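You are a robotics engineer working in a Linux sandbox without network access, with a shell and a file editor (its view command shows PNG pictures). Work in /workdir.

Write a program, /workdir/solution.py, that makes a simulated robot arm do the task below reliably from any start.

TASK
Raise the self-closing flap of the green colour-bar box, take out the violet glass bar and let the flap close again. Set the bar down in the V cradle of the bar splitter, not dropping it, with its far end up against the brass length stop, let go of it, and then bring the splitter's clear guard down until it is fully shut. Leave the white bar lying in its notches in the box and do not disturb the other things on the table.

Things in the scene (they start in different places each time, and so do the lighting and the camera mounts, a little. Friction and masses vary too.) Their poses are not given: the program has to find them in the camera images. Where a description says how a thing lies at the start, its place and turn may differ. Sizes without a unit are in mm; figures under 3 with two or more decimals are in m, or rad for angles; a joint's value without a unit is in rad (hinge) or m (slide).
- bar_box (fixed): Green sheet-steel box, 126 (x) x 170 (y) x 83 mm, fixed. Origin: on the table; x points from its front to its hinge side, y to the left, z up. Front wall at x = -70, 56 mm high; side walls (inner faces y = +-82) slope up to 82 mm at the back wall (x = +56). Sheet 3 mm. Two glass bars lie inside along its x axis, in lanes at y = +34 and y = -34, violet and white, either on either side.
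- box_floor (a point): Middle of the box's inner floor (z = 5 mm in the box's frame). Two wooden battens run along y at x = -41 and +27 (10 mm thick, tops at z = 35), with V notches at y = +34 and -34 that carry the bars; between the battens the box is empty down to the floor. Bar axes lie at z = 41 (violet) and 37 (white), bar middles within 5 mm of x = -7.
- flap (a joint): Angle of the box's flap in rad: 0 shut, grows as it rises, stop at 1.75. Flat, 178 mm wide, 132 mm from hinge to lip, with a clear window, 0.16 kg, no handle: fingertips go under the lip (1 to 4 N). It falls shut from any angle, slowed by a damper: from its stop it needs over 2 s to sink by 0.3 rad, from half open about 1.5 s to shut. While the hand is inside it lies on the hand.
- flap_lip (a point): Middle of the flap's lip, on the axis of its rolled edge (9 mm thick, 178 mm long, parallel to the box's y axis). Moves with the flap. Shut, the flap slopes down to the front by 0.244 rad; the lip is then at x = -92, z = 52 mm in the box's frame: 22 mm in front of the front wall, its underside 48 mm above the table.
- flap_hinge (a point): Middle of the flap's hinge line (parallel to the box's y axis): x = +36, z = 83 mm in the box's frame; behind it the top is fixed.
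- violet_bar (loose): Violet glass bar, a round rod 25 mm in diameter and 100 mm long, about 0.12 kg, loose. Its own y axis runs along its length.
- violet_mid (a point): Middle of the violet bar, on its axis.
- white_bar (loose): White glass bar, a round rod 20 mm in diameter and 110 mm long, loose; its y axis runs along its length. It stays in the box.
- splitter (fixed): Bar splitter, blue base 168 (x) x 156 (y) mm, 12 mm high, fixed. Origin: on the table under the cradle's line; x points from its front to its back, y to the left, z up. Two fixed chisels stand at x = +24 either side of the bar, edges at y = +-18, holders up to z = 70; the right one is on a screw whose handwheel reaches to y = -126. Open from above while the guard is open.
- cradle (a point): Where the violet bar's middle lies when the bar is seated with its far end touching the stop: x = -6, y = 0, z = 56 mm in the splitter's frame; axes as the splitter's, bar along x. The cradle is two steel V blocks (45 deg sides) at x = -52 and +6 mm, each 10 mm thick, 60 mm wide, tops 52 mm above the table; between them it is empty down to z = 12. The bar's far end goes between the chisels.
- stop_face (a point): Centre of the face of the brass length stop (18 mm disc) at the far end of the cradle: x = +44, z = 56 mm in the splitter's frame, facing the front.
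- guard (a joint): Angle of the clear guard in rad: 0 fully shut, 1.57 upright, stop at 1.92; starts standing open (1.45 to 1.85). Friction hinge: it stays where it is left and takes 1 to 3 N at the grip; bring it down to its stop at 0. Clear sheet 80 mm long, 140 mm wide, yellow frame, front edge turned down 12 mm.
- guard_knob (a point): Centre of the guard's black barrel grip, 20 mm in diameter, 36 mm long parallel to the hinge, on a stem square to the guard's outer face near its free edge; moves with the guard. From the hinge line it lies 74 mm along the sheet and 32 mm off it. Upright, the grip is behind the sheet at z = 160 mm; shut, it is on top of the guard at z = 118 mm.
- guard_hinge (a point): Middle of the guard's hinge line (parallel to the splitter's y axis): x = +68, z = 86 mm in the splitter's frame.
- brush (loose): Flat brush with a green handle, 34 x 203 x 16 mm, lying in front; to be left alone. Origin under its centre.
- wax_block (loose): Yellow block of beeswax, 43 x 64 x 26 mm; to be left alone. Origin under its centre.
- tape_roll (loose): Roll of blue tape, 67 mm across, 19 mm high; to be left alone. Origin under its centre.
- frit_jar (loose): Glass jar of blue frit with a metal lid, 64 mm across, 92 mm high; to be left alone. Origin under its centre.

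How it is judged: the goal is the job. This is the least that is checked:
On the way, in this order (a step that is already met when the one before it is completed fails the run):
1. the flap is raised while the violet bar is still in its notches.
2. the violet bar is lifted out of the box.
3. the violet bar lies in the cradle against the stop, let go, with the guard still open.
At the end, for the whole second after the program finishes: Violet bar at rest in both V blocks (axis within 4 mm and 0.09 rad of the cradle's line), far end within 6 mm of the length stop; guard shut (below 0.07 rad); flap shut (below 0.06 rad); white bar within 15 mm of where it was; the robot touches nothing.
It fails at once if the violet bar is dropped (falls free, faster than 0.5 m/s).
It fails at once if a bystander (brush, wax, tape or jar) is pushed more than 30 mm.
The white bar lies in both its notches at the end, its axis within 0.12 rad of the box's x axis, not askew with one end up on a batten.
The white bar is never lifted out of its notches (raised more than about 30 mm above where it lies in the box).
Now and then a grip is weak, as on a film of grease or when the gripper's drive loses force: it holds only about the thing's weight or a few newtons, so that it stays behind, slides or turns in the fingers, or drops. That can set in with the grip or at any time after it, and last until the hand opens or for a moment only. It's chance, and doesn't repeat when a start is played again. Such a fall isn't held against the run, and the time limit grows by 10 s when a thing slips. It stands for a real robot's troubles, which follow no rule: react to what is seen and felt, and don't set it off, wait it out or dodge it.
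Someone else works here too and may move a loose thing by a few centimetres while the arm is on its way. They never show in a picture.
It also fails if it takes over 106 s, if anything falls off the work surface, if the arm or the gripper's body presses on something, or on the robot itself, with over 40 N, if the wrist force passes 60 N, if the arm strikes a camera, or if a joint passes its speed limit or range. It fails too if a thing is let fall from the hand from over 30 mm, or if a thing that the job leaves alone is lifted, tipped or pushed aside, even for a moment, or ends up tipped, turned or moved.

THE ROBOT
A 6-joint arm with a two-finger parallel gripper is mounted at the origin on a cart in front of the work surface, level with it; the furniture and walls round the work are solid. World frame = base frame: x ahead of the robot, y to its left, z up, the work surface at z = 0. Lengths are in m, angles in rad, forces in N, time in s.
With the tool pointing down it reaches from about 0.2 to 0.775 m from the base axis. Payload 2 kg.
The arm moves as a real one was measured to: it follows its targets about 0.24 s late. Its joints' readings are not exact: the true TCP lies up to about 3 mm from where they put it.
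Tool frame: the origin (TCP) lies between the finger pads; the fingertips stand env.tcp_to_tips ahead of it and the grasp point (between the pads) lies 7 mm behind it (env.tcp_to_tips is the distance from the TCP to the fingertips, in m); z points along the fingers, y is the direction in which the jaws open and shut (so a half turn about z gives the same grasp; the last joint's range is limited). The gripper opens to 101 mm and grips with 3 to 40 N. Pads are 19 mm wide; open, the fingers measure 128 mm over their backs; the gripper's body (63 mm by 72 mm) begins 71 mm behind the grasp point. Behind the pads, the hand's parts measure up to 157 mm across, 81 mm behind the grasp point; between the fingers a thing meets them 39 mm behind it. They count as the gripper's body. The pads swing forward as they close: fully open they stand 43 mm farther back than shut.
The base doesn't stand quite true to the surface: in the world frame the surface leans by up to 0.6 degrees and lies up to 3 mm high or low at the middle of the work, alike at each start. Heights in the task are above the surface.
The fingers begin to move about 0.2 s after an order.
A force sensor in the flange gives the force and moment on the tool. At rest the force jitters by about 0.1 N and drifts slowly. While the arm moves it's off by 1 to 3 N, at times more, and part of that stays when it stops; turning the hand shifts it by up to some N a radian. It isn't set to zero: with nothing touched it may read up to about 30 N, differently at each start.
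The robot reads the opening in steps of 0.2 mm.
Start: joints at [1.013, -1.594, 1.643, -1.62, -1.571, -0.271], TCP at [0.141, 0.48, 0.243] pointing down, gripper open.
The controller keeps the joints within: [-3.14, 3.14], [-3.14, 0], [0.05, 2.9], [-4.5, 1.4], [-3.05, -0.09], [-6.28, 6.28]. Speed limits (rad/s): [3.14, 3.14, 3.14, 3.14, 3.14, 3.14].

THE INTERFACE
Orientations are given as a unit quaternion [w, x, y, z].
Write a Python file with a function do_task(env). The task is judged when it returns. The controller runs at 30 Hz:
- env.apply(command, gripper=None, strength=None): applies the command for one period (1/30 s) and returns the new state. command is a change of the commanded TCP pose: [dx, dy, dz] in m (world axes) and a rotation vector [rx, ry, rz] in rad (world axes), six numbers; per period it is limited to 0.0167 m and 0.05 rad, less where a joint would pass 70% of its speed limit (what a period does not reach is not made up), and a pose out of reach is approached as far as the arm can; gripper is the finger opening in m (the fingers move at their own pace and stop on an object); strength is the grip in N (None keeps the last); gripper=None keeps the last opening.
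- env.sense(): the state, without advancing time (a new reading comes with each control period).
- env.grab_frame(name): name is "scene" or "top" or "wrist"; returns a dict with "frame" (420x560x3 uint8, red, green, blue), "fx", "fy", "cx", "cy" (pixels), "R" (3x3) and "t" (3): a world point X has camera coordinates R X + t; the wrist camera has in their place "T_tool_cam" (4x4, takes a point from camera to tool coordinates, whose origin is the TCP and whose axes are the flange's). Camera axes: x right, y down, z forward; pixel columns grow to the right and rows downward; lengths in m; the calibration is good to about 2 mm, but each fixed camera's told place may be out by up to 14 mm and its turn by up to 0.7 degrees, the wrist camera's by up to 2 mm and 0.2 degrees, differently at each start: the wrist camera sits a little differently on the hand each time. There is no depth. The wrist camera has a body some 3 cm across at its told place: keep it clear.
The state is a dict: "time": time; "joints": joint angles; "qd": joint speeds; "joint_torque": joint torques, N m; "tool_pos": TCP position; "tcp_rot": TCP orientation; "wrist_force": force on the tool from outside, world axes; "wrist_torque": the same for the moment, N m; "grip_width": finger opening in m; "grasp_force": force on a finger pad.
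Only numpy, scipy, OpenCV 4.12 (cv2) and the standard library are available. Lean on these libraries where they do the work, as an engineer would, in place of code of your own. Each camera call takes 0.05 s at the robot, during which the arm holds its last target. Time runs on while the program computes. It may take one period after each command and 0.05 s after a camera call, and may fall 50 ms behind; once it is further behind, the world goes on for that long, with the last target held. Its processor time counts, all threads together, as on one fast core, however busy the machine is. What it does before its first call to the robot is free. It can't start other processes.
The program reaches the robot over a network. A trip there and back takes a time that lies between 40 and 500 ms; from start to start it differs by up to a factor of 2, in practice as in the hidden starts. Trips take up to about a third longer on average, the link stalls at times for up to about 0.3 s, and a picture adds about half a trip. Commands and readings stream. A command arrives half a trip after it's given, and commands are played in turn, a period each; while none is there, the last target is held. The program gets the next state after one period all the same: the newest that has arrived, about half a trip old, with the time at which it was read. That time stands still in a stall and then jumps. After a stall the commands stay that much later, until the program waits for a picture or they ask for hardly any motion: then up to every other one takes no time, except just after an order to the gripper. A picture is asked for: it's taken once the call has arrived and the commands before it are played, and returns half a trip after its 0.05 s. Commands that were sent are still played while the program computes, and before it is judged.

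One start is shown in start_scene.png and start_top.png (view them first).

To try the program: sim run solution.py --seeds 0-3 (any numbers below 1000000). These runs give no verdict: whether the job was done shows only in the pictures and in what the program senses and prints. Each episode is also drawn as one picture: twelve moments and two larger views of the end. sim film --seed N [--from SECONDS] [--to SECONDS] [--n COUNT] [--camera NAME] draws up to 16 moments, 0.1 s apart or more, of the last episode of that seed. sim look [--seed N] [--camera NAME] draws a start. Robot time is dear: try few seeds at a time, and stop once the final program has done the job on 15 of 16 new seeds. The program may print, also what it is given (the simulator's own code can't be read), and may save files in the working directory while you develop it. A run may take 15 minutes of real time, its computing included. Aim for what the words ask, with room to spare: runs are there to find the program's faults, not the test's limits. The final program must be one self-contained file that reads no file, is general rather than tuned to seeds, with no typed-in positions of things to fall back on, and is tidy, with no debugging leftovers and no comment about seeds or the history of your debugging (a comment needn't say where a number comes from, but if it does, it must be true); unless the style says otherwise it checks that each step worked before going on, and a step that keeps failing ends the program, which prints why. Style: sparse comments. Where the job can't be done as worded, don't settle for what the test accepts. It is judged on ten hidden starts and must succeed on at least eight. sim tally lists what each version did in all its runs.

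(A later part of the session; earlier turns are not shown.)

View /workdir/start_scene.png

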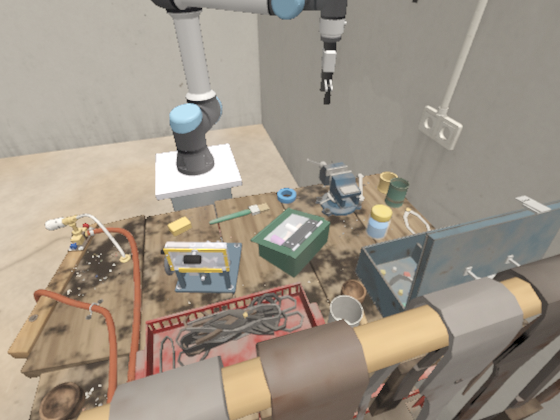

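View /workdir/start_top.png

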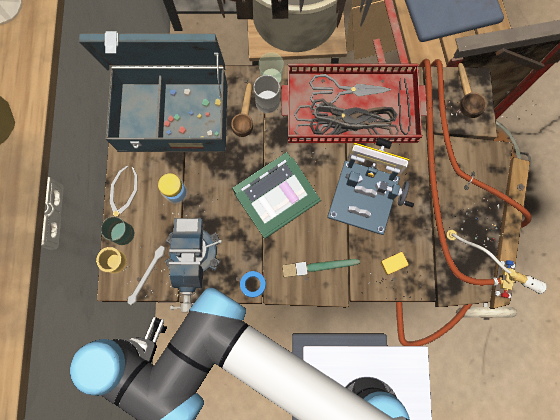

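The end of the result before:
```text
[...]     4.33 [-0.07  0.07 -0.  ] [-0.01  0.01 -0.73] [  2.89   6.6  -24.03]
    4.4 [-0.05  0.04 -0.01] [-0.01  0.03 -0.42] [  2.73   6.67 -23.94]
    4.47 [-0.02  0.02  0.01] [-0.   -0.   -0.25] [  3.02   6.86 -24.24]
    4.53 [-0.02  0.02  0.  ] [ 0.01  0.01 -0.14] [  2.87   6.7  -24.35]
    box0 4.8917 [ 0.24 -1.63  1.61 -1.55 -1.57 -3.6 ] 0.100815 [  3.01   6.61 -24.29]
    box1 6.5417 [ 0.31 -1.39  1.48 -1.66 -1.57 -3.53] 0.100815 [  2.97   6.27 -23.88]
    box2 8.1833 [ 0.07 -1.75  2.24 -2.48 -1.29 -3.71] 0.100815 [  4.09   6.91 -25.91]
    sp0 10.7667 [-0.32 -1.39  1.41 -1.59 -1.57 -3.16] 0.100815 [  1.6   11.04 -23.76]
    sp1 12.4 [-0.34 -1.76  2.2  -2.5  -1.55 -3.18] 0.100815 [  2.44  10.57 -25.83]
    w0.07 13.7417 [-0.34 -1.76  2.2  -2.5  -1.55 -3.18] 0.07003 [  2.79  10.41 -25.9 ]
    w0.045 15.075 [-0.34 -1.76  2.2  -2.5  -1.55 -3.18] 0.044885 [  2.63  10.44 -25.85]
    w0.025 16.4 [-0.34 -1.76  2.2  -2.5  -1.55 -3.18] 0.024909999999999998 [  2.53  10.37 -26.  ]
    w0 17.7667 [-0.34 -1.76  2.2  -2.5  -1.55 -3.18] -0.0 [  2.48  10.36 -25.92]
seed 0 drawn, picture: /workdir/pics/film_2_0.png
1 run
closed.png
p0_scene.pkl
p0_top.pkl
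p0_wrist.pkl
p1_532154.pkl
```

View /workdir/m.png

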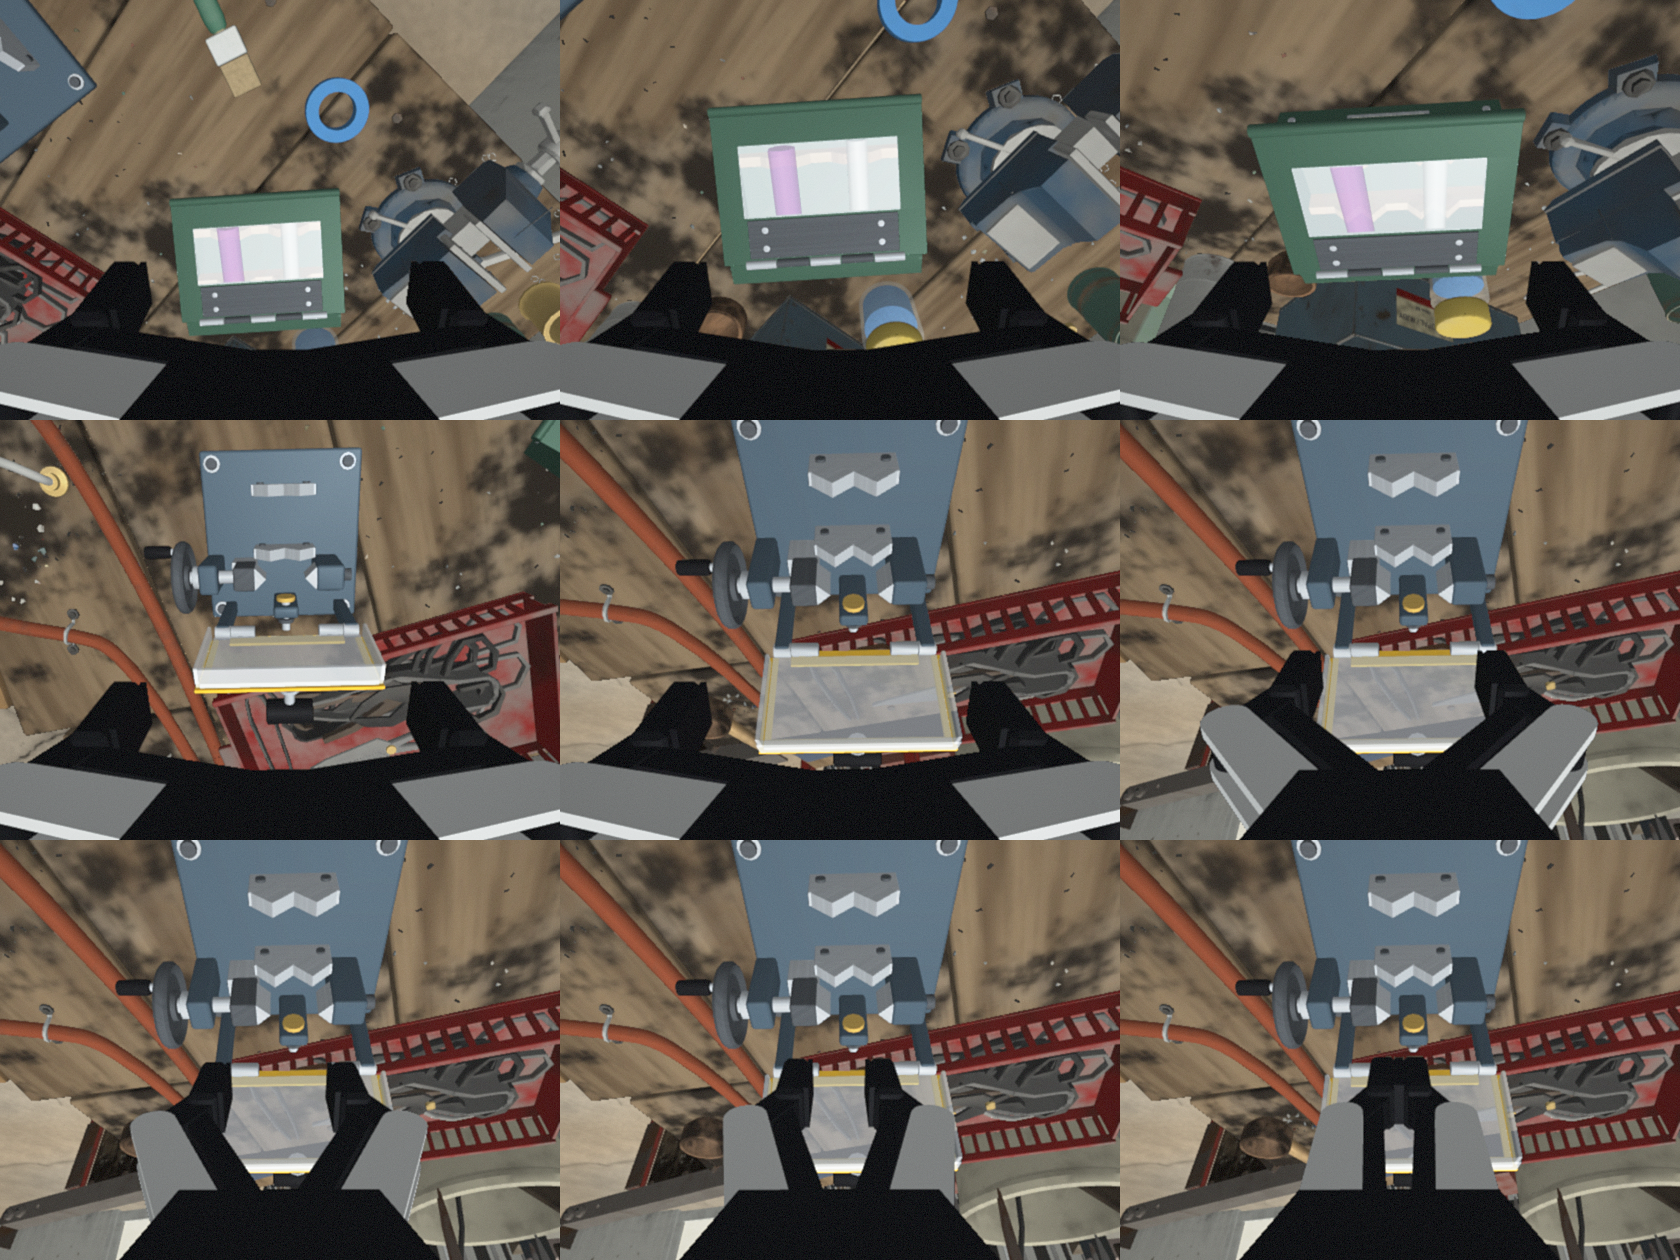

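```bash
cd /workdir; python3 -c "
import pickle,glob,cv2,numpy as np
fr=pickle.load(open(glob.glob('d/p1_*')[0],'rb'))
im=[f['frame'][...,::-1] for f in fr[2:]]
z=lambda a:cv2.resize(a,None,fx=3,fy=3,interpolation=cv2.INTER_CUBIC)
cv2.imwrite('m.png',np.vstack([np.hstack([z(im[1][70:300,130:410]),z(im[2][70:300,130:410])]),np.hstack([z(im[3][10:320,130:410]),z(im[4][10:320,130:410])])]))"
```

View /workdir/m.png

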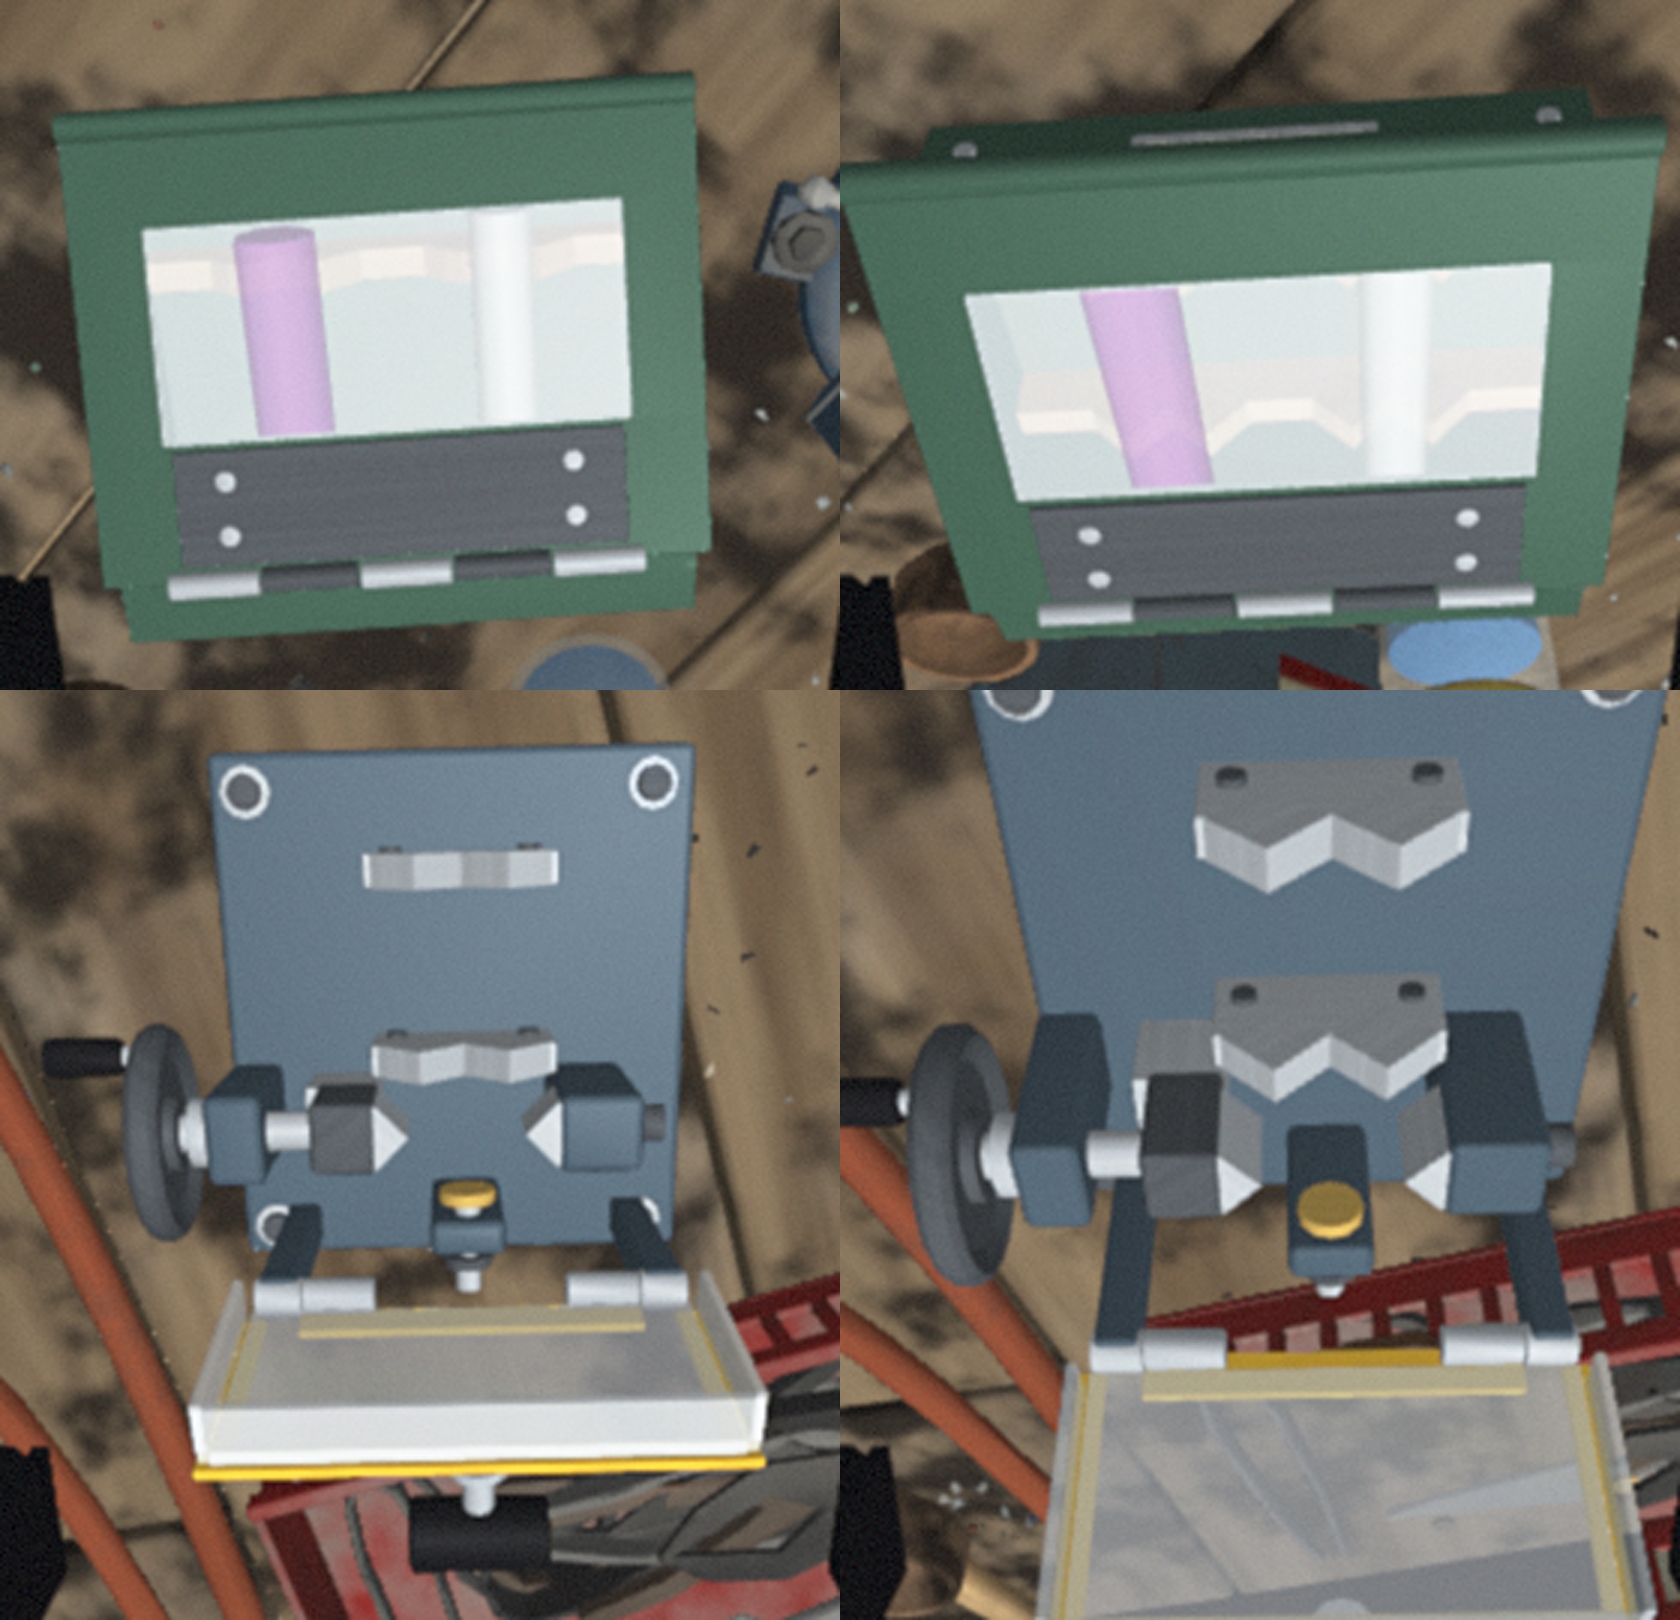

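```bash
cd /workdir; cat > tri.py <<'E'
import pickle,glob,cv2,numpy as np
from scipy.spatial.transform import Rotation as Rot
np.set_printoptions(precision=1,suppress=True)
fr=pickle.load(open('d/p1_532154.pkl','rb'))[2:]
def cam(f):
    q=f['s']['tcp_rot'];R=Rot.from_quat([*q[1:],q[0]]).as_matrix();T=f['T_tool_cam']
    return R@T[:3,:3],f['s']['tool_pos']+R@T[:3,3]
def ray(f,u,v):
    R,o=cam(f);d=R@np.array([(u-f['cx'])/f['fx'],(v-f['cy'])/f['fy'],1]);return o,d/np.linalg.norm(d)
def tri(*rs):
    A=sum(np.eye(3)-np.outer(d,d) for o,d in rs);b=sum((np.eye(3)-np.outer(d,d))@o for o,d in rs);return np.linalg.solve(A,b)
def P(i,X,Y):
    ox,oy,cy={1:(0,0,70),2:(840,0,70),3:(0,690,10),4:(840,690,10)}[i]
    return ray(fr[i],(X-ox+.5)/3-.5+130,(Y-oy+.5)/3-.5+cy)
def pl(r,z): return r[0]+r[1]*(z-r[0][2])/r[1][2]
S={'stop':((467,1193),(1331,1207)),'chR':((407,1138),(1260,1185)),'chL':((527,1135),(1406,1182)),'n1':((462,853),(1333,815)),'p1Rb':((415,890),(1268,892)),'p1Lb':((509,887),(1399,889)),'n2':((464,1045),(1331,1035)),'p2Rb':((420,1084),(1276,1102)),'p2Lb':((510,1082),(1388,1100)),'e1Rb':((364,888),(1196,857)),'e1Lb':((558,883),(1467,851)),'hinR':((256,1298),(1092,1356)),'hinL':((686,1287),(1578,1348)),'chRb1':((375,1108),(1219,1156)),'chRb2':((376,1171),(1222,1213))}
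W={k:tri(P(3,*a),P(4,*b)) for k,(a,b) in S.items()}
c=[pl(P(3,*a),.012) for a in [(209,757),(694,744),(252,1250),(672,1240)]]
ey=c[1]-c[0];ey/=np.linalg.norm(ey);R=np.array([[ey[1],-ey[0],0],ey,[0,0,1]]);o=W['stop']-R.T@[.044,0,0];o[2]=0
print(o*1000,np.arctan2(-ey[0],ey[1]))
for k in W: print(k,R@(W[k]-o)*1000)
for a in c: print(R@(a-o)*1000)
for a in [(244,791),(653,782)]: print('bolt',R@(pl(P(3,*a),.013)-o)*1000)
for a in [(1200,760),(1458,757),(1216,977)]: print('foot',R@(pl(P(4,*a),.012)-o)*1000)
B={'w1':((143,230),(965,296)),'w2':((622,198),(1551,263)),'w3':((163,447),(1018,501)),'w4':((632,416),(1536,475)),'f3':((105,588),(975,613)),'f4':((711,550),(1603,584)),'b3':((132,641),(1006,639)),'b4':((694,607),(1580,613)),'h3':((169,589),(1039,617)),'h4':((646,559),(1534,594)),'l4':((694,85),(1665,128)),'r1':((225,482),(1089,535)),'r2':((574,460),(1468,518))}
W={k:tri(P(1,*a),P(2,*b)) for k,(a,b) in B.items()}
ey=W['w2']-W['w1']+W['w4']-W['w3'];ey[2]=0;ey/=np.linalg.norm(ey);R=np.array([[ey[1],-ey[0],0],ey,[0,0,1]]);o=(W['h3']+W['h4'])/2-R.T@[.036,0,0];o[2]=0
print(o*1000,np.arctan2(-ey[0],ey[1]))
for k in W: print(k,R@(W[k]-o)*1000)
# fingers
for f in fr[4:]:
    g=f['frame'].max(2)<30
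    w=f['s']['grip_width']; T=f['T_tool_cam']
    for sgn in(-1,1):
      best=None
      u=int(f['cx']+f['fx']*(sgn*(w/2+.006)-T[1,3])/(.185 if w<.08 else .145))
      col=f['frame'][:,u].max(1); v=350
      vs=[v for v in range(200,300) if (col[v:v+12]<32).all()][0]-.5
      d=T[:3,:3]@[(u-f['cx'])/f['fx'],(vs-f['cy'])/f['fy'],1]; p=T[:3,3]+d*(.008-T[0,3])/d[0]; print(w,u,vs,p*1000)
E
python3 tri.py
```

```text
[568.  -38.7   0. ] -0.2753518541826167
stop [44.  -0.  58.7]
chR [ 22.  -18.1  71.9]
chL [22.  18.5 71.7]
n1 [-58.1   0.7  39.2]
p1Rb [-48.5 -13.7  53.4]
p1Lb [-48.7  14.4  53.8]
n2 [-0.1  0.2 40.6]
p2Rb [  9.1 -14.   55.3]
p2Lb [ 9.1 14.3 55.3]
e1Rb [-48.7 -29.9  38.6]
e1Lb [-48.8  30.3  38.9]
hinR [ 64.9 -64.7  92.6]
hinL [64.4 64.9 92.7]
chRb1 [ 12.8 -27.7  70.8]
chRb2 [ 32.3 -28.2  71.5]
[-88.1 -79.1  12. ]
[-88.1  74.7  12. ]
[ 78.6 -79.9  12. ]
[78.5 75.3 12. ]
bolt [-77.8 -68.7  13. ]
bolt [-77.3  62.   13. ]
foot [-58.1 -29.4  12. ]
foot [-57.4  30.7  12. ]
foot [  1.6 -30.   12. ]
[546.7 323.1   0. ] 0.7649560782969811
w1 [-63.9 -67.9  62.3]
w2 [-63.8  67.6  60.4]
w3 [ -4.  -67.8  78.4]
w4 [-4.1 67.7 76.5]
f3 [ 35.2 -88.5  88.8]
f4 [35.7 88.9 85.8]
b3 [ 55.2 -84.8  86.2]
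b4 [56.2 85.2 83.2]
h3 [ 35.8 -69.6  90.3]
h4 [36.2 69.6 88. ]
l4 [-92.2  89.8  50.3]
r1 [  6.  -50.3  83.2]
r2 [ 6.  50.2 82.2]
0.100815 122 261.5 [  8.  -57.5 -35.9]
0.100815 423 261.5 [  8.   57.1 -35.8]
0.07003 188 230.5 [  8.  -38.5  -8.2]
0.07003 359 231.5 [ 8.  37.8 -9.2]
0.044885 214 222.5 [  8.  -28.3   0.6]
0.044885 333 224.5 [ 8.  27.2 -1.6]
0.024909999999999998 235 219.5 [  8.  -18.8   4.1]
0.024909999999999998 312 220.5 [ 8.  17.9  3. ]
-0.0 261 217.5 [ 8.  -6.5  6.6]
-0.0 286 217.5 [8.  5.6 6.6]
```

```bash
cd /workdir; cat > vis.py <<'E'
import cv2
import numpy as np
from scipy.optimize import least_squares
from scipy.spatial.transform import Rotation as Rot

MM = 1e-3
cv2.setNumThreads(1)


def mm(*v):
    return np.array(v, float) * MM


def unit(v):
    return v / np.linalg.norm(v, axis=-1, keepdims=True)


class Pose:
    def __init__(self, p, rot):
        self.p, self.rot, self.R = np.array(p, float), rot, rot.as_matrix()

    def __call__(self, x):
        return np.asarray(x) @ self.R.T + self.p

    def __mul__(self, other):
        return Pose(self(other.p), self.rot * other.rot)

    def inv(self):
        return Pose(-self.p @ self.R, self.rot.inv())

    @property
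    def yaw(self):
        return np.arctan2(self.R[1, 0], self.R[0, 0])


def flat(p, yaw):
    return Pose(p, Rot.from_euler("z", yaw))


def tool_pose(state):
    return Pose(state["tool_pos"], Rot.from_quat(np.roll(state["tcp_rot"], -1)))


class View:
    def __init__(self, shot, state):
        self.rgb = shot["frame"].astype(np.float32)
        self.f, self.c = np.array([shot["fx"], shot["fy"]]), np.array([shot["cx"], shot["cy"]])
        self.tool = tool_pose(state)
        if "T_tool_cam" in shot:
            T = np.asarray(shot["T_tool_cam"])
            self.cam = self.tool * Pose(T[:3, 3], Rot.from_matrix(T[:3, :3]))
        else:
            self.cam = Pose(shot["t"], Rot.from_matrix(shot["R"])).inv()

    def project(self, x):
        x = (x - self.cam.p) @ self.cam.R
        return x[..., :2] / np.maximum(x[..., 2:], 0.01) * self.f + self.c

    def on_plane(self, uv, z):
        d = np.append((uv - self.c) / self.f, 1) @ self.cam.R.T
        return self.cam.p + d * (z - self.cam.p[2]) / d[2]

    def colour(self, name):
        r, g, b = cv2.split(cv2.GaussianBlur(self.rgb, (0, 0), 0.7))
        level = (r + g + b) / 3 + 25
        if name == "green":
            share = np.minimum(g - r, g - b) / level / 0.08
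        elif name == "blue":
            share = np.minimum(b - r, 3 * (b - g) + 10) / level / 0.12
        elif name == "yellow":
            share = (np.minimum(r, g * 1.3) - b) / level / 0.4 - 1.2
        elif name == "violet":
            share = np.minimum(r - g, b - g) / level / 0.08
        else:
            share = (60 - np.maximum(r, np.maximum(g, b))) / 20
        return np.clip(share, 0, 1)


def sample(img, uv):
    uv = uv.astype(np.float32)
    return cv2.remap(img, uv[..., 0], uv[..., 1], cv2.INTER_LINEAR)


def chain(*pts):
    return [(a, b) for a, b in zip(pts, pts[1:])]


def v_block(x):
    profile = [(-30, 36.5), (-14, 52), (0, 38.3), (14, 52), (30, 36.5)]
    return [e for dx in (-5, 5) for e in chain(*[(x + dx, y, z) for y, z in profile])]


BOX = dict(
    name="box", colour="green", height=70,
    patches=[(1, -96, 56, -89, 89), (0, -64, 40, -68, 68)],
    outline=chain((-64, -68, 60.3), (-64, 68, 60.3), (-4, 68, 75.3), (-4, -68, 75.3), (-64, -68, 60.3)),
    detail=[((-85, y, 55), (30, y, 84)) for y in (-89, 89)] + [((56, -80, 83), (56, 80, 83))])
SPLITTER = dict(
    name="splitter", colour="blue", height=12,
    patches=[(1, -86, 82, -80, 76), (0, -57, -42, -30, 30), (0, 1, 16, -30, 30), (0.4, 16, 82, -80, 76)],
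    outline=chain((0, -80, 12), (-86, -80, 12), (-86, 76, 12), (10, 76, 12)),
    detail=v_block(-52) + v_block(6) + [e for s in (-1, 1) for e in chain((14, 28 * s, 70), (24, 18 * s, 70), (34, 28 * s, 70))])


def match_fixture(view, model, centre, half, yaws, cell):
    """Best place and turn of the fixture's colour pattern in the picture laid flat at its height."""
    n = int(0.135 / cell)
    gx, gy = [c + cell * np.arange(-int(h / cell) - n, int(h / cell) + n + 1) for c, h in zip(centre, half)]
    X, Y = np.meshgrid(gx, gy, indexing="ij")
    plan = sample(view.colour(model["colour"]), view.project(np.dstack([X, Y, 0 * X + model["height"] * MM])))
    u, v = np.mgrid[-n:n + 1, -n:n + 1] * cell / MM
    _, x0, x1, y0, y1 = model["patches"][0]
    best = (-np.inf, None)
    for yaw in yaws:
        x, y = u * np.cos(yaw) + v * np.sin(yaw), v * np.cos(yaw) - u * np.sin(yaw)
        pattern = -1.0 * ((x > x0 - 18) & (x < x1 + 18) & (y > y0 - 18) & (y < y1 + 18))
        for share, a, b, c, d in model["patches"]:
            pattern[(x > a) & (x < b) & (y > c) & (y < d)] = 2 * share - 1
        score = cv2.matchTemplate(plan, pattern.astype(np.float32), cv2.TM_CCORR) / pattern[pattern > 0].sum()
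        _, top, _, (j, i) = cv2.minMaxLoc(score)
        if top > best[0]:
            best = (top, flat([gx[i + n], gy[j + n], 0], yaw))
    return best


def edge_points(edges):
    pts, dirs = [], []
    for a, b in np.array(edges) * MM:
        n = max(3, int(np.linalg.norm(b - a) / 0.004))
        pts += [a + (b - a) * u for u in np.linspace(0.15, 0.85, n)]
        dirs += [unit(b - a)] * n
    return np.array(pts), np.array(dirs)


def find_edges(view, pts, dirs, reach):
    """For each model point: the strongest colour step across its edge within `reach` pixels."""
    uv = view.project(pts)
    along = unit(view.project(pts + dirs * MM) - uv)
    normal = along[:, ::-1] * [1, -1]
    s = np.arange(-reach - 1, reach + 1.01, 0.5)
    line = uv[:, None] + normal[:, None] * s[:, None]
    profile = sum(sample(view.rgb, line + along[:, None] * k) for k in (-1.5, 0, 1.5)) / 3
    step = np.linalg.norm(profile[:, 2:] - profile[:, :-2], axis=2)
    k, rows = step[:, 1:-1].argmax(1) + 1, np.arange(len(uv))
    lo, mid, hi = step[rows, k - 1], step[rows, k], step[rows, k + 1]
    shift = s[k + 1] + 0.25 * np.clip((hi - lo) / (2 * mid - lo - hi + 1e-3), -1, 1)
    inside = ((line > 1) & (line < np.array(view.rgb.shape[1::-1]) - 2)).all((1, 2))
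    ok = inside & (mid > 6) & (mid >= np.maximum(lo, hi))
    return ok, (uv + normal * shift[:, None])[ok], normal[ok]


def fit_fixture(views, model, pose, rough=True):
    """Fit the model's edges to the pictures. Returns the pose and the share of edge points matched."""
    def posed(x):
        return Pose(x[:3], Rot.from_euler("ZYX", x[3:]))

    def misfit(x):
        at = posed(x)(pts)
        return np.concatenate([((v.project(at[ok]) - uv) * n).sum(1) for v, (ok, uv, n) in zip(views, found)])

    x = np.r_[pose.p, pose.rot.as_euler("ZYX")]
    every = model["outline"] + model["detail"]
    for edges, reach in [(model["outline"], 12), (model["outline"], 5)] * rough + [(every, 4), (every, 2.5)]:
        pts, dirs = edge_points(edges)
        found = [find_edges(v, posed(x)(pts), dirs @ posed(x).R.T, reach) for v in views]
        x = least_squares(lambda x: np.r_[misfit(x), x[2] / 0.004, x[4:] / 0.003], x, loss="soft_l1",
                          f_scale=0.6, x_scale=[1, 1, 1, 10, 10, 10], max_nfev=8).x
    return posed(x), (np.abs(misfit(x)) < 1.2).sum() / (len(pts) * len(views))
E
cat > t1.py <<'E'
from vis import *
import pickle,time,sys
np.set_printoptions(precision=1,suppress=True)
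fr=pickle.load(open('d/p1_532154.pkl','rb'));V=[View(f,f['s']) for f in fr]
def draw(v,m,p):
    im=cv2.resize(v.rgb[...,::-1].astype(np.uint8),None,fx=3,fy=3,interpolation=cv2.INTER_CUBIC)
    for e in m['outline']+m['detail']:
        a,b=((v.project(p(np.array(e)*MM))+.5)*3-.5)*16; cv2.line(im,tuple(a.astype(int)),tuple(b.astype(int)),(0,0,255),1,cv2.LINE_AA,4)
    return im[30:900,390:1230]
out=[]
for m,vs in((BOX,V[3:5]),(SPLITTER,V[5:7])):
    t=time.time();s,p=match_fixture(V[0],m,(.52,.1),(.2,.45),np.radians(np.arange(-60,75,5)),.005);print(s,p.p*1e3,p.yaw,time.time()-t)
    s,p=match_fixture(vs[0],m,p.p,(.04,.04),p.yaw+np.radians(np.arange(-10,11,2.5)),.0025);print(s,p.p*1e3,p.yaw,time.time()-t)
    for vv in(vs[:1],vs[1:],vs):
        p,q=fit_fixture(vv,m,p,vv==vs[:1]);print(q,p.p*1e3,p.rot.as_euler('ZYX',degrees=True),time.time()-t)
    out.append(np.hstack([draw(v,m,p) for v in vs]))
    for e in m['outline']+m['detail']:
        r=[]
        for v in vs:
            pts,d=edge_points([e]);ok,uv,n=find_edges(v,p(pts),d@p.R.T,3);r.append(np.median(((uv-v.project(p(pts[ok])))*n).sum(1)) if ok.any() else np.nan)
        print(e,np.array(r))
cv2.imwrite('m.png',np.vstack(out))
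for i in range(1,7):
    f=dict(fr[0]);f['frame']=cv2.imread(f'pics/look_{i}.png')[...,::-1];v=View(f,f['s'])
    for m in BOX,SPLITTER:
        s,p=match_fixture(v,m,(.52,.1),(.2,.45),np.radians(np.arange(-60,75,5)),.005);print(round(s,2),p.p*1e3,round(np.degrees(p.yaw)),end=' | ')
    print()
E
python3 t1.py
```

View /workdir/m.png

```text
0.6799477274103682 [555. 320.   0.] 0.6981317007977318 0.015927791595458984
0.6067264691347779 [547.5 322.5   0. ] 0.7853981633974484 0.02606344223022461
0.9948979591836735 [547.2 322.9   1.6] [44. -0. -0.] 0.03841066360473633
0.9795918367346939 [547.  321.9   2.6] [43.9 -0.3 -0.6] 0.045424699783325195
0.9948979591836735 [547.7 322.5   2. ] [43.8 -0.4 -0.7] 0.053832054138183594
((-64, -68, 60.3), (-64, 68, 60.3)) [0.1 0.6]
((-64, 68, 60.3), (-4, 68, 75.3)) [-0.4  0. ]
((-4, 68, 75.3), (-4, -68, 75.3)) [0.6 0.5]
((-4, -68, 75.3), (-64, -68, 60.3)) [-0.4  0. ]
((-85, -89, 55), (30, -89, 84)) [ 0.3 -0.5]
((-85, 89, 55), (30, 89, 84)) [-0.1  0.3]
((56, -80, 83), (56, 80, 83)) [0.  0.2]
0.7076510539097068 [570. -40.   0.] -0.34906585039886584 0.011226177215576172
0.657829889210519 [565.  -37.5   0. ] -0.2617993877991494 0.02023172378540039
0.8511904761904762 [566.3 -39.1  -0.1] [-16.2   0.2  -0.3] 0.03333020210266113
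0.7619047619047619 [568.1 -38.9   1. ] [-16.2  -1.   -0.4] 0.03997063636779785
0.7916666666666666 [566.5 -38.8   1.6] [-16.3  -0.2  -0.6] 0.04906463623046875
((0, -80, 12), (-86, -80, 12)) [-0.3 -0.7]
((-86, -80, 12), (-86, 76, 12)) [0.4 nan]
((-86, 76, 12), (10, 76, 12)) [-1.1 -0.3]
((-57, -30, 36.5), (-57, -14, 52)) [-0.3  0.2]
((-57, -14, 52), (-57, 0, 38.3)) [-0.   0.2]
((-57, 0, 38.3), (-57, 14, 52)) [0.1 0.3]
((-57, 14, 52), (-57, 30, 36.5)) [0.2 0.2]
((-47, -30, 36.5), (-47, -14, 52)) [-0.3 -0. ]
((-47, -14, 52), (-47, 0, 38.3)) [-0.  -0.2]
((-47, 0, 38.3), (-47, 14, 52)) [-0. -0.]
((-47, 14, 52), (-47, 30, 36.5)) [ 0.4 -0.2]
((1, -30, 36.5), (1, -14, 52)) [-0.2 -0.4]
((1, -14, 52), (1, 0, 38.3)) [ 0.  -0.5]
((1, 0, 38.3), (1, 14, 52)) [ 0.  -0.3]
((1, 14, 52), (1, 30, 36.5)) [ 0.2 -0.6]
((11, -30, 36.5), (11, -14, 52)) [-0.2 -0.6]
((11, -14, 52), (11, 0, 38.3)) [-0.2 -1. ]
((11, 0, 38.3), (11, 14, 52)) [-0.2 -0.5]
((11, 14, 52), (11, 30, 36.5)) [-0. -1.]
((14, -28, 70), (24, -18, 70)) [0.2 0.3]
((24, -18, 70), (34, -28, 70)) [-0.1  0.3]
((14, 28, 70), (24, 18, 70)) [-0.8 -0.1]
((24, 18, 70), (34, 28, 70)) [0.  0.3]
0.68 [555. 320.   0.] 40 | 0.71 [570. -40.   0.] -20 | 
0.6 [620. 285.   0.] 55 | 0.71 [630. -20.   0.] -25 | 
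0.67 [615. 335.   0.] 40 | 0.75 [555.  15.   0.] -15 | 
0.76 [550. 310.   0.] 50 | 0.75 [570.  30.   0.] -25 | 
0.66 [565. 340.   0.] 45 | 0.69 [560.  20.   0.] -10 | 
0.72 [570. 345.   0.] 45 | 0.72 [615.  15.   0.] -20 |
```

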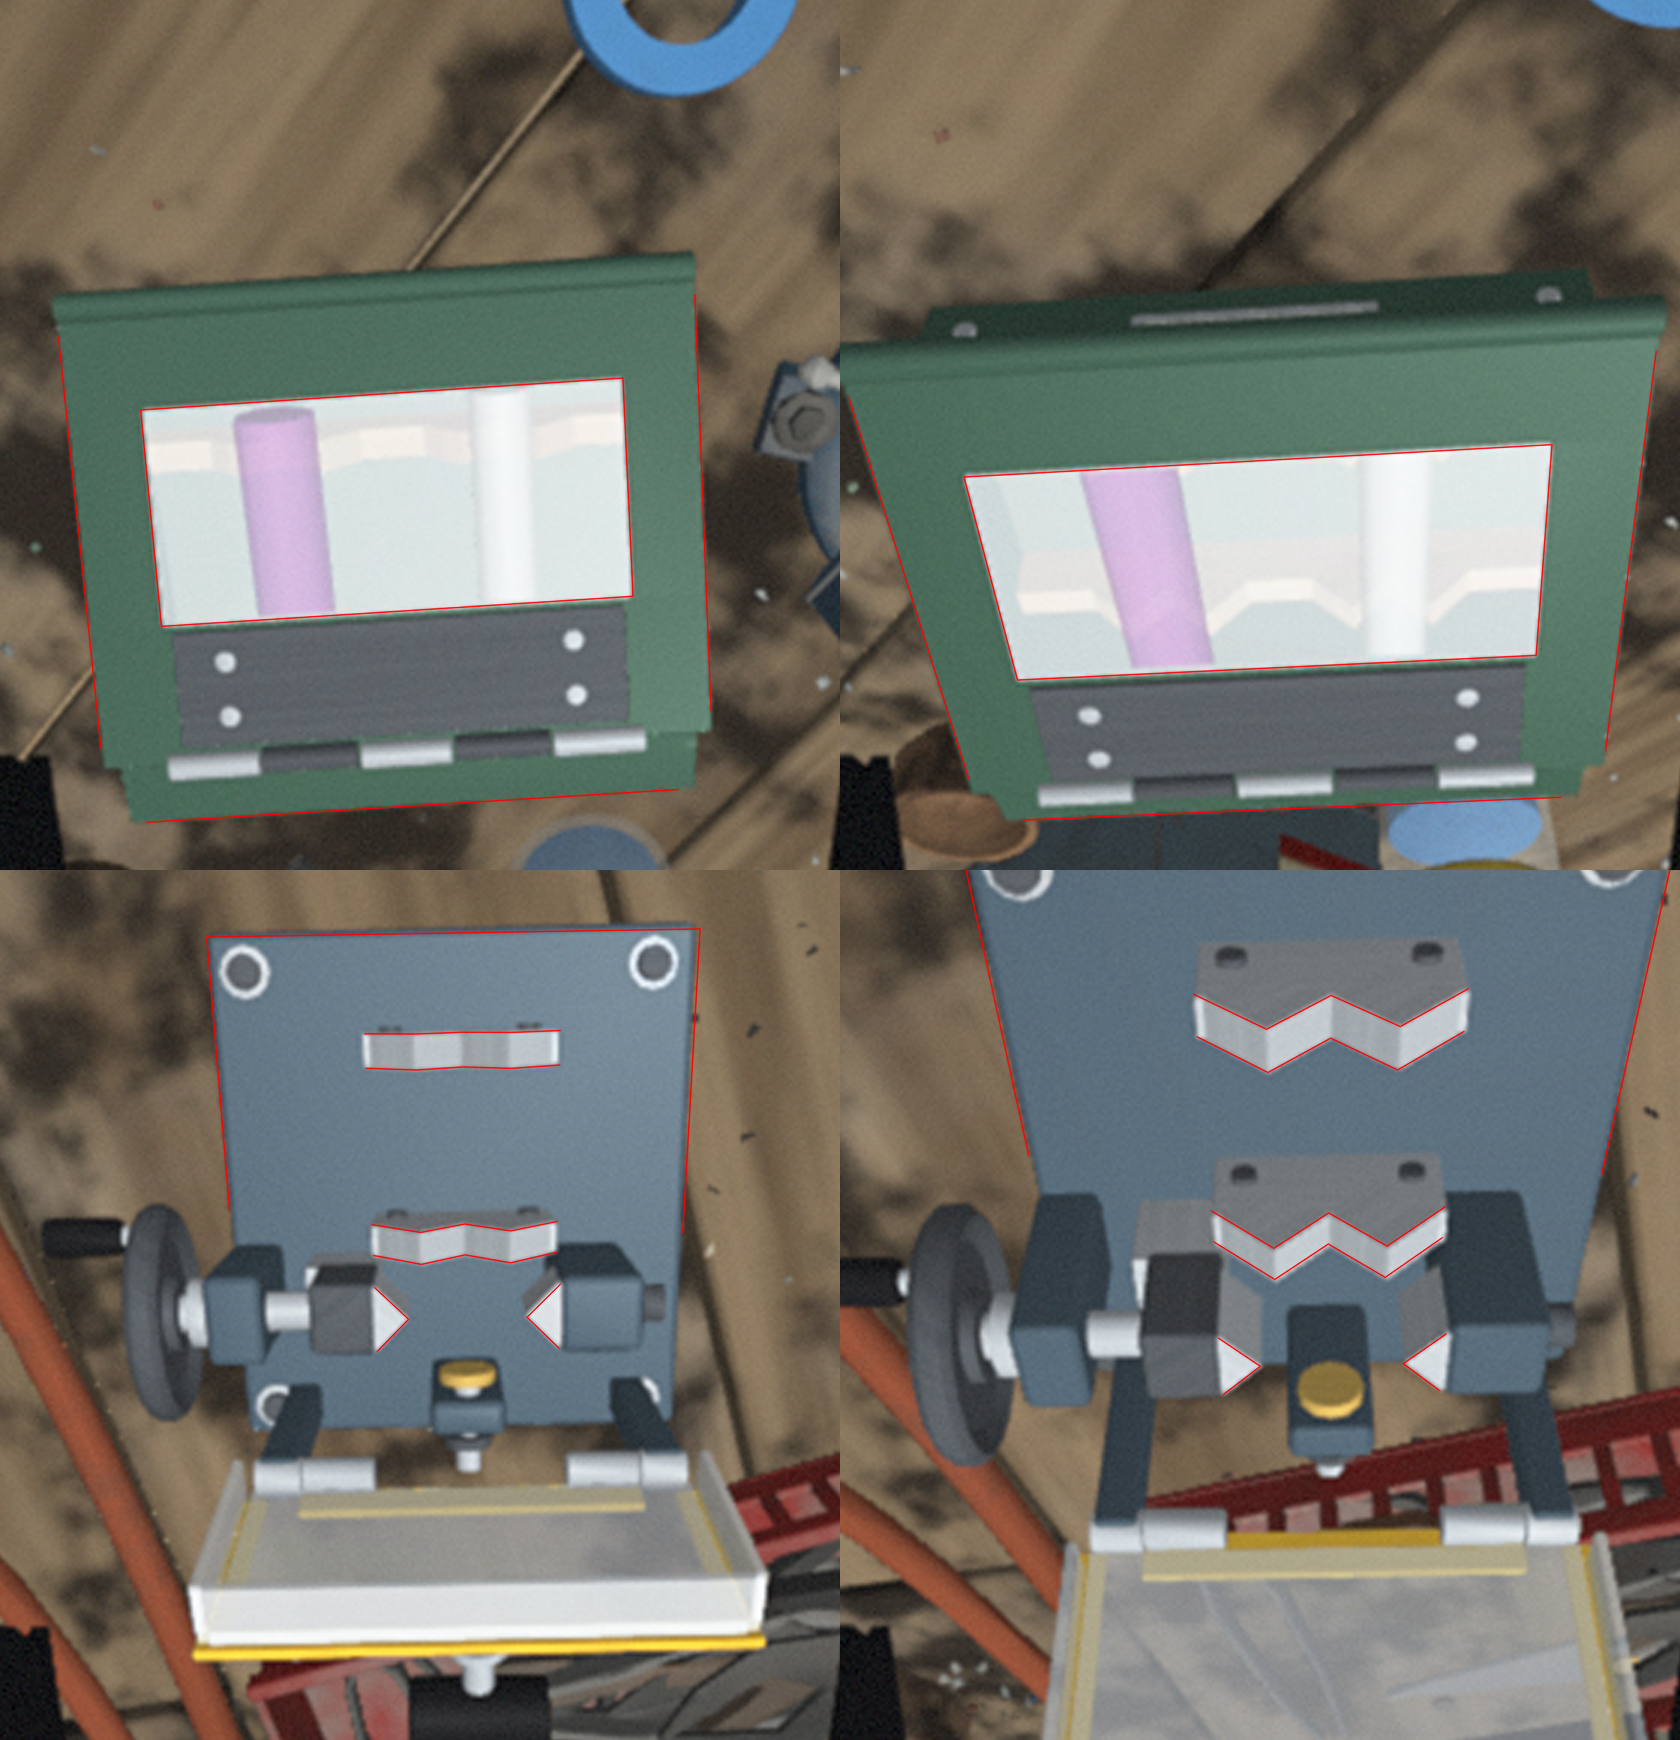

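```bash
cd /workdir; cat > body0.py <<'E'

from scipy.spatial.transform import Slerp
RATE = 30
def deg(a): return np.radians(a)
GRASP = mm(0, 0, -7)
def hand(frame, point, tilt, tool_point=GRASP):
    rot = Rot.from_euler("y", np.pi - deg(tilt))
    return frame * Pose(point - rot.apply(tool_point), rot)

class Arm:
    def __init__(self, env):
        self.env, self.state = env, env.sense()
        self.target = tool_pose(self.state)
    def step(self, pose, **grip):
        self.state = self.env.apply(np.r_[pose.p - self.target.p, (pose.rot * self.target.rot.inv()).as_rotvec()], **grip)
        self.target = pose
    def move(self, *poses, speed=0.3, turn=1.1, ramp=0.35):
        poses = [self.target, *poses]
        legs = [max(np.linalg.norm(b.p - a.p) / speed, (b.rot * a.rot.inv()).magnitude() / turn, 1e-4) for a, b in zip(poses, poses[1:])]
        knots = np.r_[0, np.cumsum(legs)]
        pace = np.convolve(np.ones(int(np.ceil(knots[-1] * RATE))), np.hanning(int(ramp * RATE) + 2)[1:-1])
        u = np.minimum(np.cumsum(pace) / pace.sum(), 1) * knots[-1]
        rots = Slerp(knots, Rot.concatenate([p.rot for p in poses]))(u)
        places = np.column_stack([np.interp(u, knots, c) for c in np.array([p.p for p in poses]).T])
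        for p, r in zip(places, rots):
            self.step(Pose(p, r))
    def wait(self, seconds, **grip):
        for _ in range(round(seconds * RATE)):
            self.step(self.target, **grip)
    def look(self, name="wrist", settle=0.5):
        self.wait(settle)
        shot = self.env.grab_frame(name)
        self.state = self.env.sense()
        return View(shot, self.state)

def survey(arm, model, pose, a, b):
    arm.move(hand(pose, *a))
    v = arm.look()
    s, pose = match_fixture(v, model, pose.p, (.04, .04), pose.yaw + deg(np.arange(-10, 11, 2.5)), .0025)
    pose, q = fit_fixture([v], model, pose)
    print(s, q, pose.p, pose.yaw)
    arm.move(hand(pose, *b))
    v2 = arm.look()
    pose, q = fit_fixture([v, v2], model, pose, False)
    print(q, pose.p, pose.rot.as_euler('ZYX'))
    return pose, v

def do_task(env):
    np.set_printoptions(precision=4, suppress=True)
    arm = Arm(env)
    top = arm.look("top", 0)
    box, sp = [match_fixture(top, m, (.52, .1), (.2, .45), deg(np.arange(-60, 75, 5)), .005)[1] for m in (BOX, SPLITTER)]
    arm.move(hand(box, mm(-100, 0, 260), 0))
    sp, v = survey(arm, SPLITTER, sp, (mm(10, 0, 250), 0), (mm(-55, 0, 130), 35))
    arm.move(hand(sp, mm(-90, 0, 210), 20))
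    box, v = survey(arm, BOX, box, (mm(-15, 0, 200), 0), (mm(-85, 0, 125), 30))
    vio = v.colour('violet')
    lane = max((-34, 34), key=lambda y: sample(vio, v.project(box(np.array([[mm(x, y, 41) for x in range(-45, -10, 3)]])))).mean())
    print('lane', lane)
    corner = mm(-9.5, 0, 1)
    def under(phi, tilt, over, gap=0):
        a, phi = deg(tilt), deg(phi)
        n, d = np.array([np.cos(a), 0, np.sin(a)]), np.array([np.sin(a), 0, -np.cos(a)])
        lip = mm(36 - 131.7 * np.cos(phi), lane, 83 + 131.7 * np.sin(phi))
        return hand(box, lip + (over * d - (4.5 + gap) * n) * MM, tilt, corner)
    arm.wait(.04, gripper=.04, strength=30)
    arm.move(hand(box, mm(-135, lane, 90), 45), under(-13.6, 50, -15, 6), speed=.15)
    arm.move(under(-13.6, 50, 20, 6), speed=.08)
    arm.look(settle=.3)
    arm.move(under(-13.6, 50, 20), under(-5, 50, 19), speed=.05)
    arm.move(*[under(p, np.interp(p, [0, 77], [50, 35]), np.interp(p, [-5, 30], [19, 17])) for p in np.linspace(0, 77, 12)], speed=.14)
    arm.wait(.2)
    arm.move(hand(box, mm(-30, lane, 130), 35), hand(box, mm(-24, lane, 62), 35), hand(box, mm(-19, lane, 41), 35), speed=.18)
    arm.look()
    arm.wait(1.0, gripper=.01)
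    arm.look(settle=0)
    arm.move(hand(box, mm(-19, lane, 48), 35), hand(box, mm(-21, lane, 69), 23), speed=.06, turn=.4)
    arm.look(settle=.3)
    arm.move(hand(box, mm(-70, lane, 82), 23), hand(box, mm(-175, lane, 105), 23), speed=.25)
    arm.look()
    arm.move(hand(box, mm(-175, lane, 120), 35), hand(sp, mm(-110, 0, 120), 35), hand(sp, mm(-26, 0, 100), 35))
    arm.look()
    arm.move(hand(sp, mm(-26, 0, 58), 35), speed=.06)
    arm.look()
    arm.wait(.5, strength=10)
    arm.move(hand(sp, mm(-13, 0, 58), 35), speed=.01)
    arm.look()
    arm.move(hand(sp, mm(-13.5, 0, 54), 35), speed=.005)
    arm.look()
    arm.wait(.8, gripper=.042)
    arm.look(settle=0)
    arm.move(hand(sp, mm(-45, 0, 110), 35), speed=.15)
    arm.wait(.04, gripper=.06)
    arm.look()
    arm.move(hand(sp, mm(-30, 0, 215), 15), hand(sp, mm(80, 0, 230), 15))
    arm.look()
E
cat > rec.py <<'E'

import pickle as _pk
_task = do_task
class _Rec:
    def __init__(s, env): s.env=env; s.tcp_to_tips=env.tcp_to_tips; s.log=[]; s.fr=[]
    def sense(s): return s.env.sense()
    def apply(s, c, **k):
        st=s.env.apply(c, **k); s.log.append((np.array(c),k,st)); return st
    def grab_frame(s, n):
        f=s.env.grab_frame(n); g=dict(f); g['s']=s.env.sense(); g['name']=n; s.fr.append(g); return f
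def do_task(env):
    r=_Rec(env)
    try: _task(r)
    finally:
        tag=int(r.fr[0]['fx']*1000); print('tag',tag)
        _pk.dump((r.fr,r.log),open(f'd/r_{tag}.pkl','wb'))
E
cat > show.py <<'E'
import pickle,sys,cv2,numpy as np
fr,log=pickle.load(open(f'd/r_{sys.argv[1]}.pkl','rb'))
idx=eval(sys.argv[2]) if len(sys.argv)>2 else range(len(fr))
im=[]
for i in idx:
    if i>=len(fr): break
    a=fr[i]['frame'][...,::-1].copy(); cv2.putText(a,f"{i} t={fr[i]['s']['time']:.1f}",(5,20),0,.7,(0,255,255),2); im.append(a)
n=3 if len(im)<=9 else 4
while len(im)%n: im.append(im[0]*0)
cv2.imwrite('m.png',np.vstack([np.hstack(im[i:i+n]) for i in range(0,len(im),n)]))
E
cat > lg.py <<'E'
import pickle,sys,numpy as np
from scipy.spatial.transform import Rotation as Rot
np.set_printoptions(precision=1,suppress=True,linewidth=150)
fr,log=pickle.load(open(f'd/r_{sys.argv[1]}.pkl','rb'));a,b,k=float(sys.argv[2]),float(sys.argv[3]),int(sys.argv[4])
L=[l for l in log if a<=l[2]['time']<=b];f0=L[0][2]['wrist_force']
for i,(c,kw,s) in enumerate(L):
    if i%k==0: print(round(s['time'],2),s['tool_pos']*1e3,s['wrist_force']-f0,round(s['grip_width']*1e3,1),round(s['grasp_force'],1),kw)
E
cat vis.py body0.py rec.py > dev.py; sim run dev.py --seeds 0
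```

```text
seed 0: stopped at 31.34 s: the force at the wrist passed 60 N (31.34 s)
  peaks (forces smoothed over 0.04 s; joint_speed as a share of its limit): {'wrist_N': 60.02, 'joint_speed': 0.65}
  printed:
    0.6463781916604415 0.7857142857142857 [ 0.5664 -0.0393 -0.0001] -0.2844348702575808
    0.7619047619047619 [ 0.567  -0.0386  0.0017] [-0.2866 -0.0055 -0.0075]
    0.6626925539820738 0.9948979591836735 [0.5468 0.3229 0.0015] 0.7692785346680242
    0.9591836734693877 [0.5473 0.3225 0.002 ] [ 0.7644 -0.0061 -0.0127]
    lane -34
    tag 532154
seed 0 drawn, picture: /workdir/pics/film_3_0.png
1 run
```

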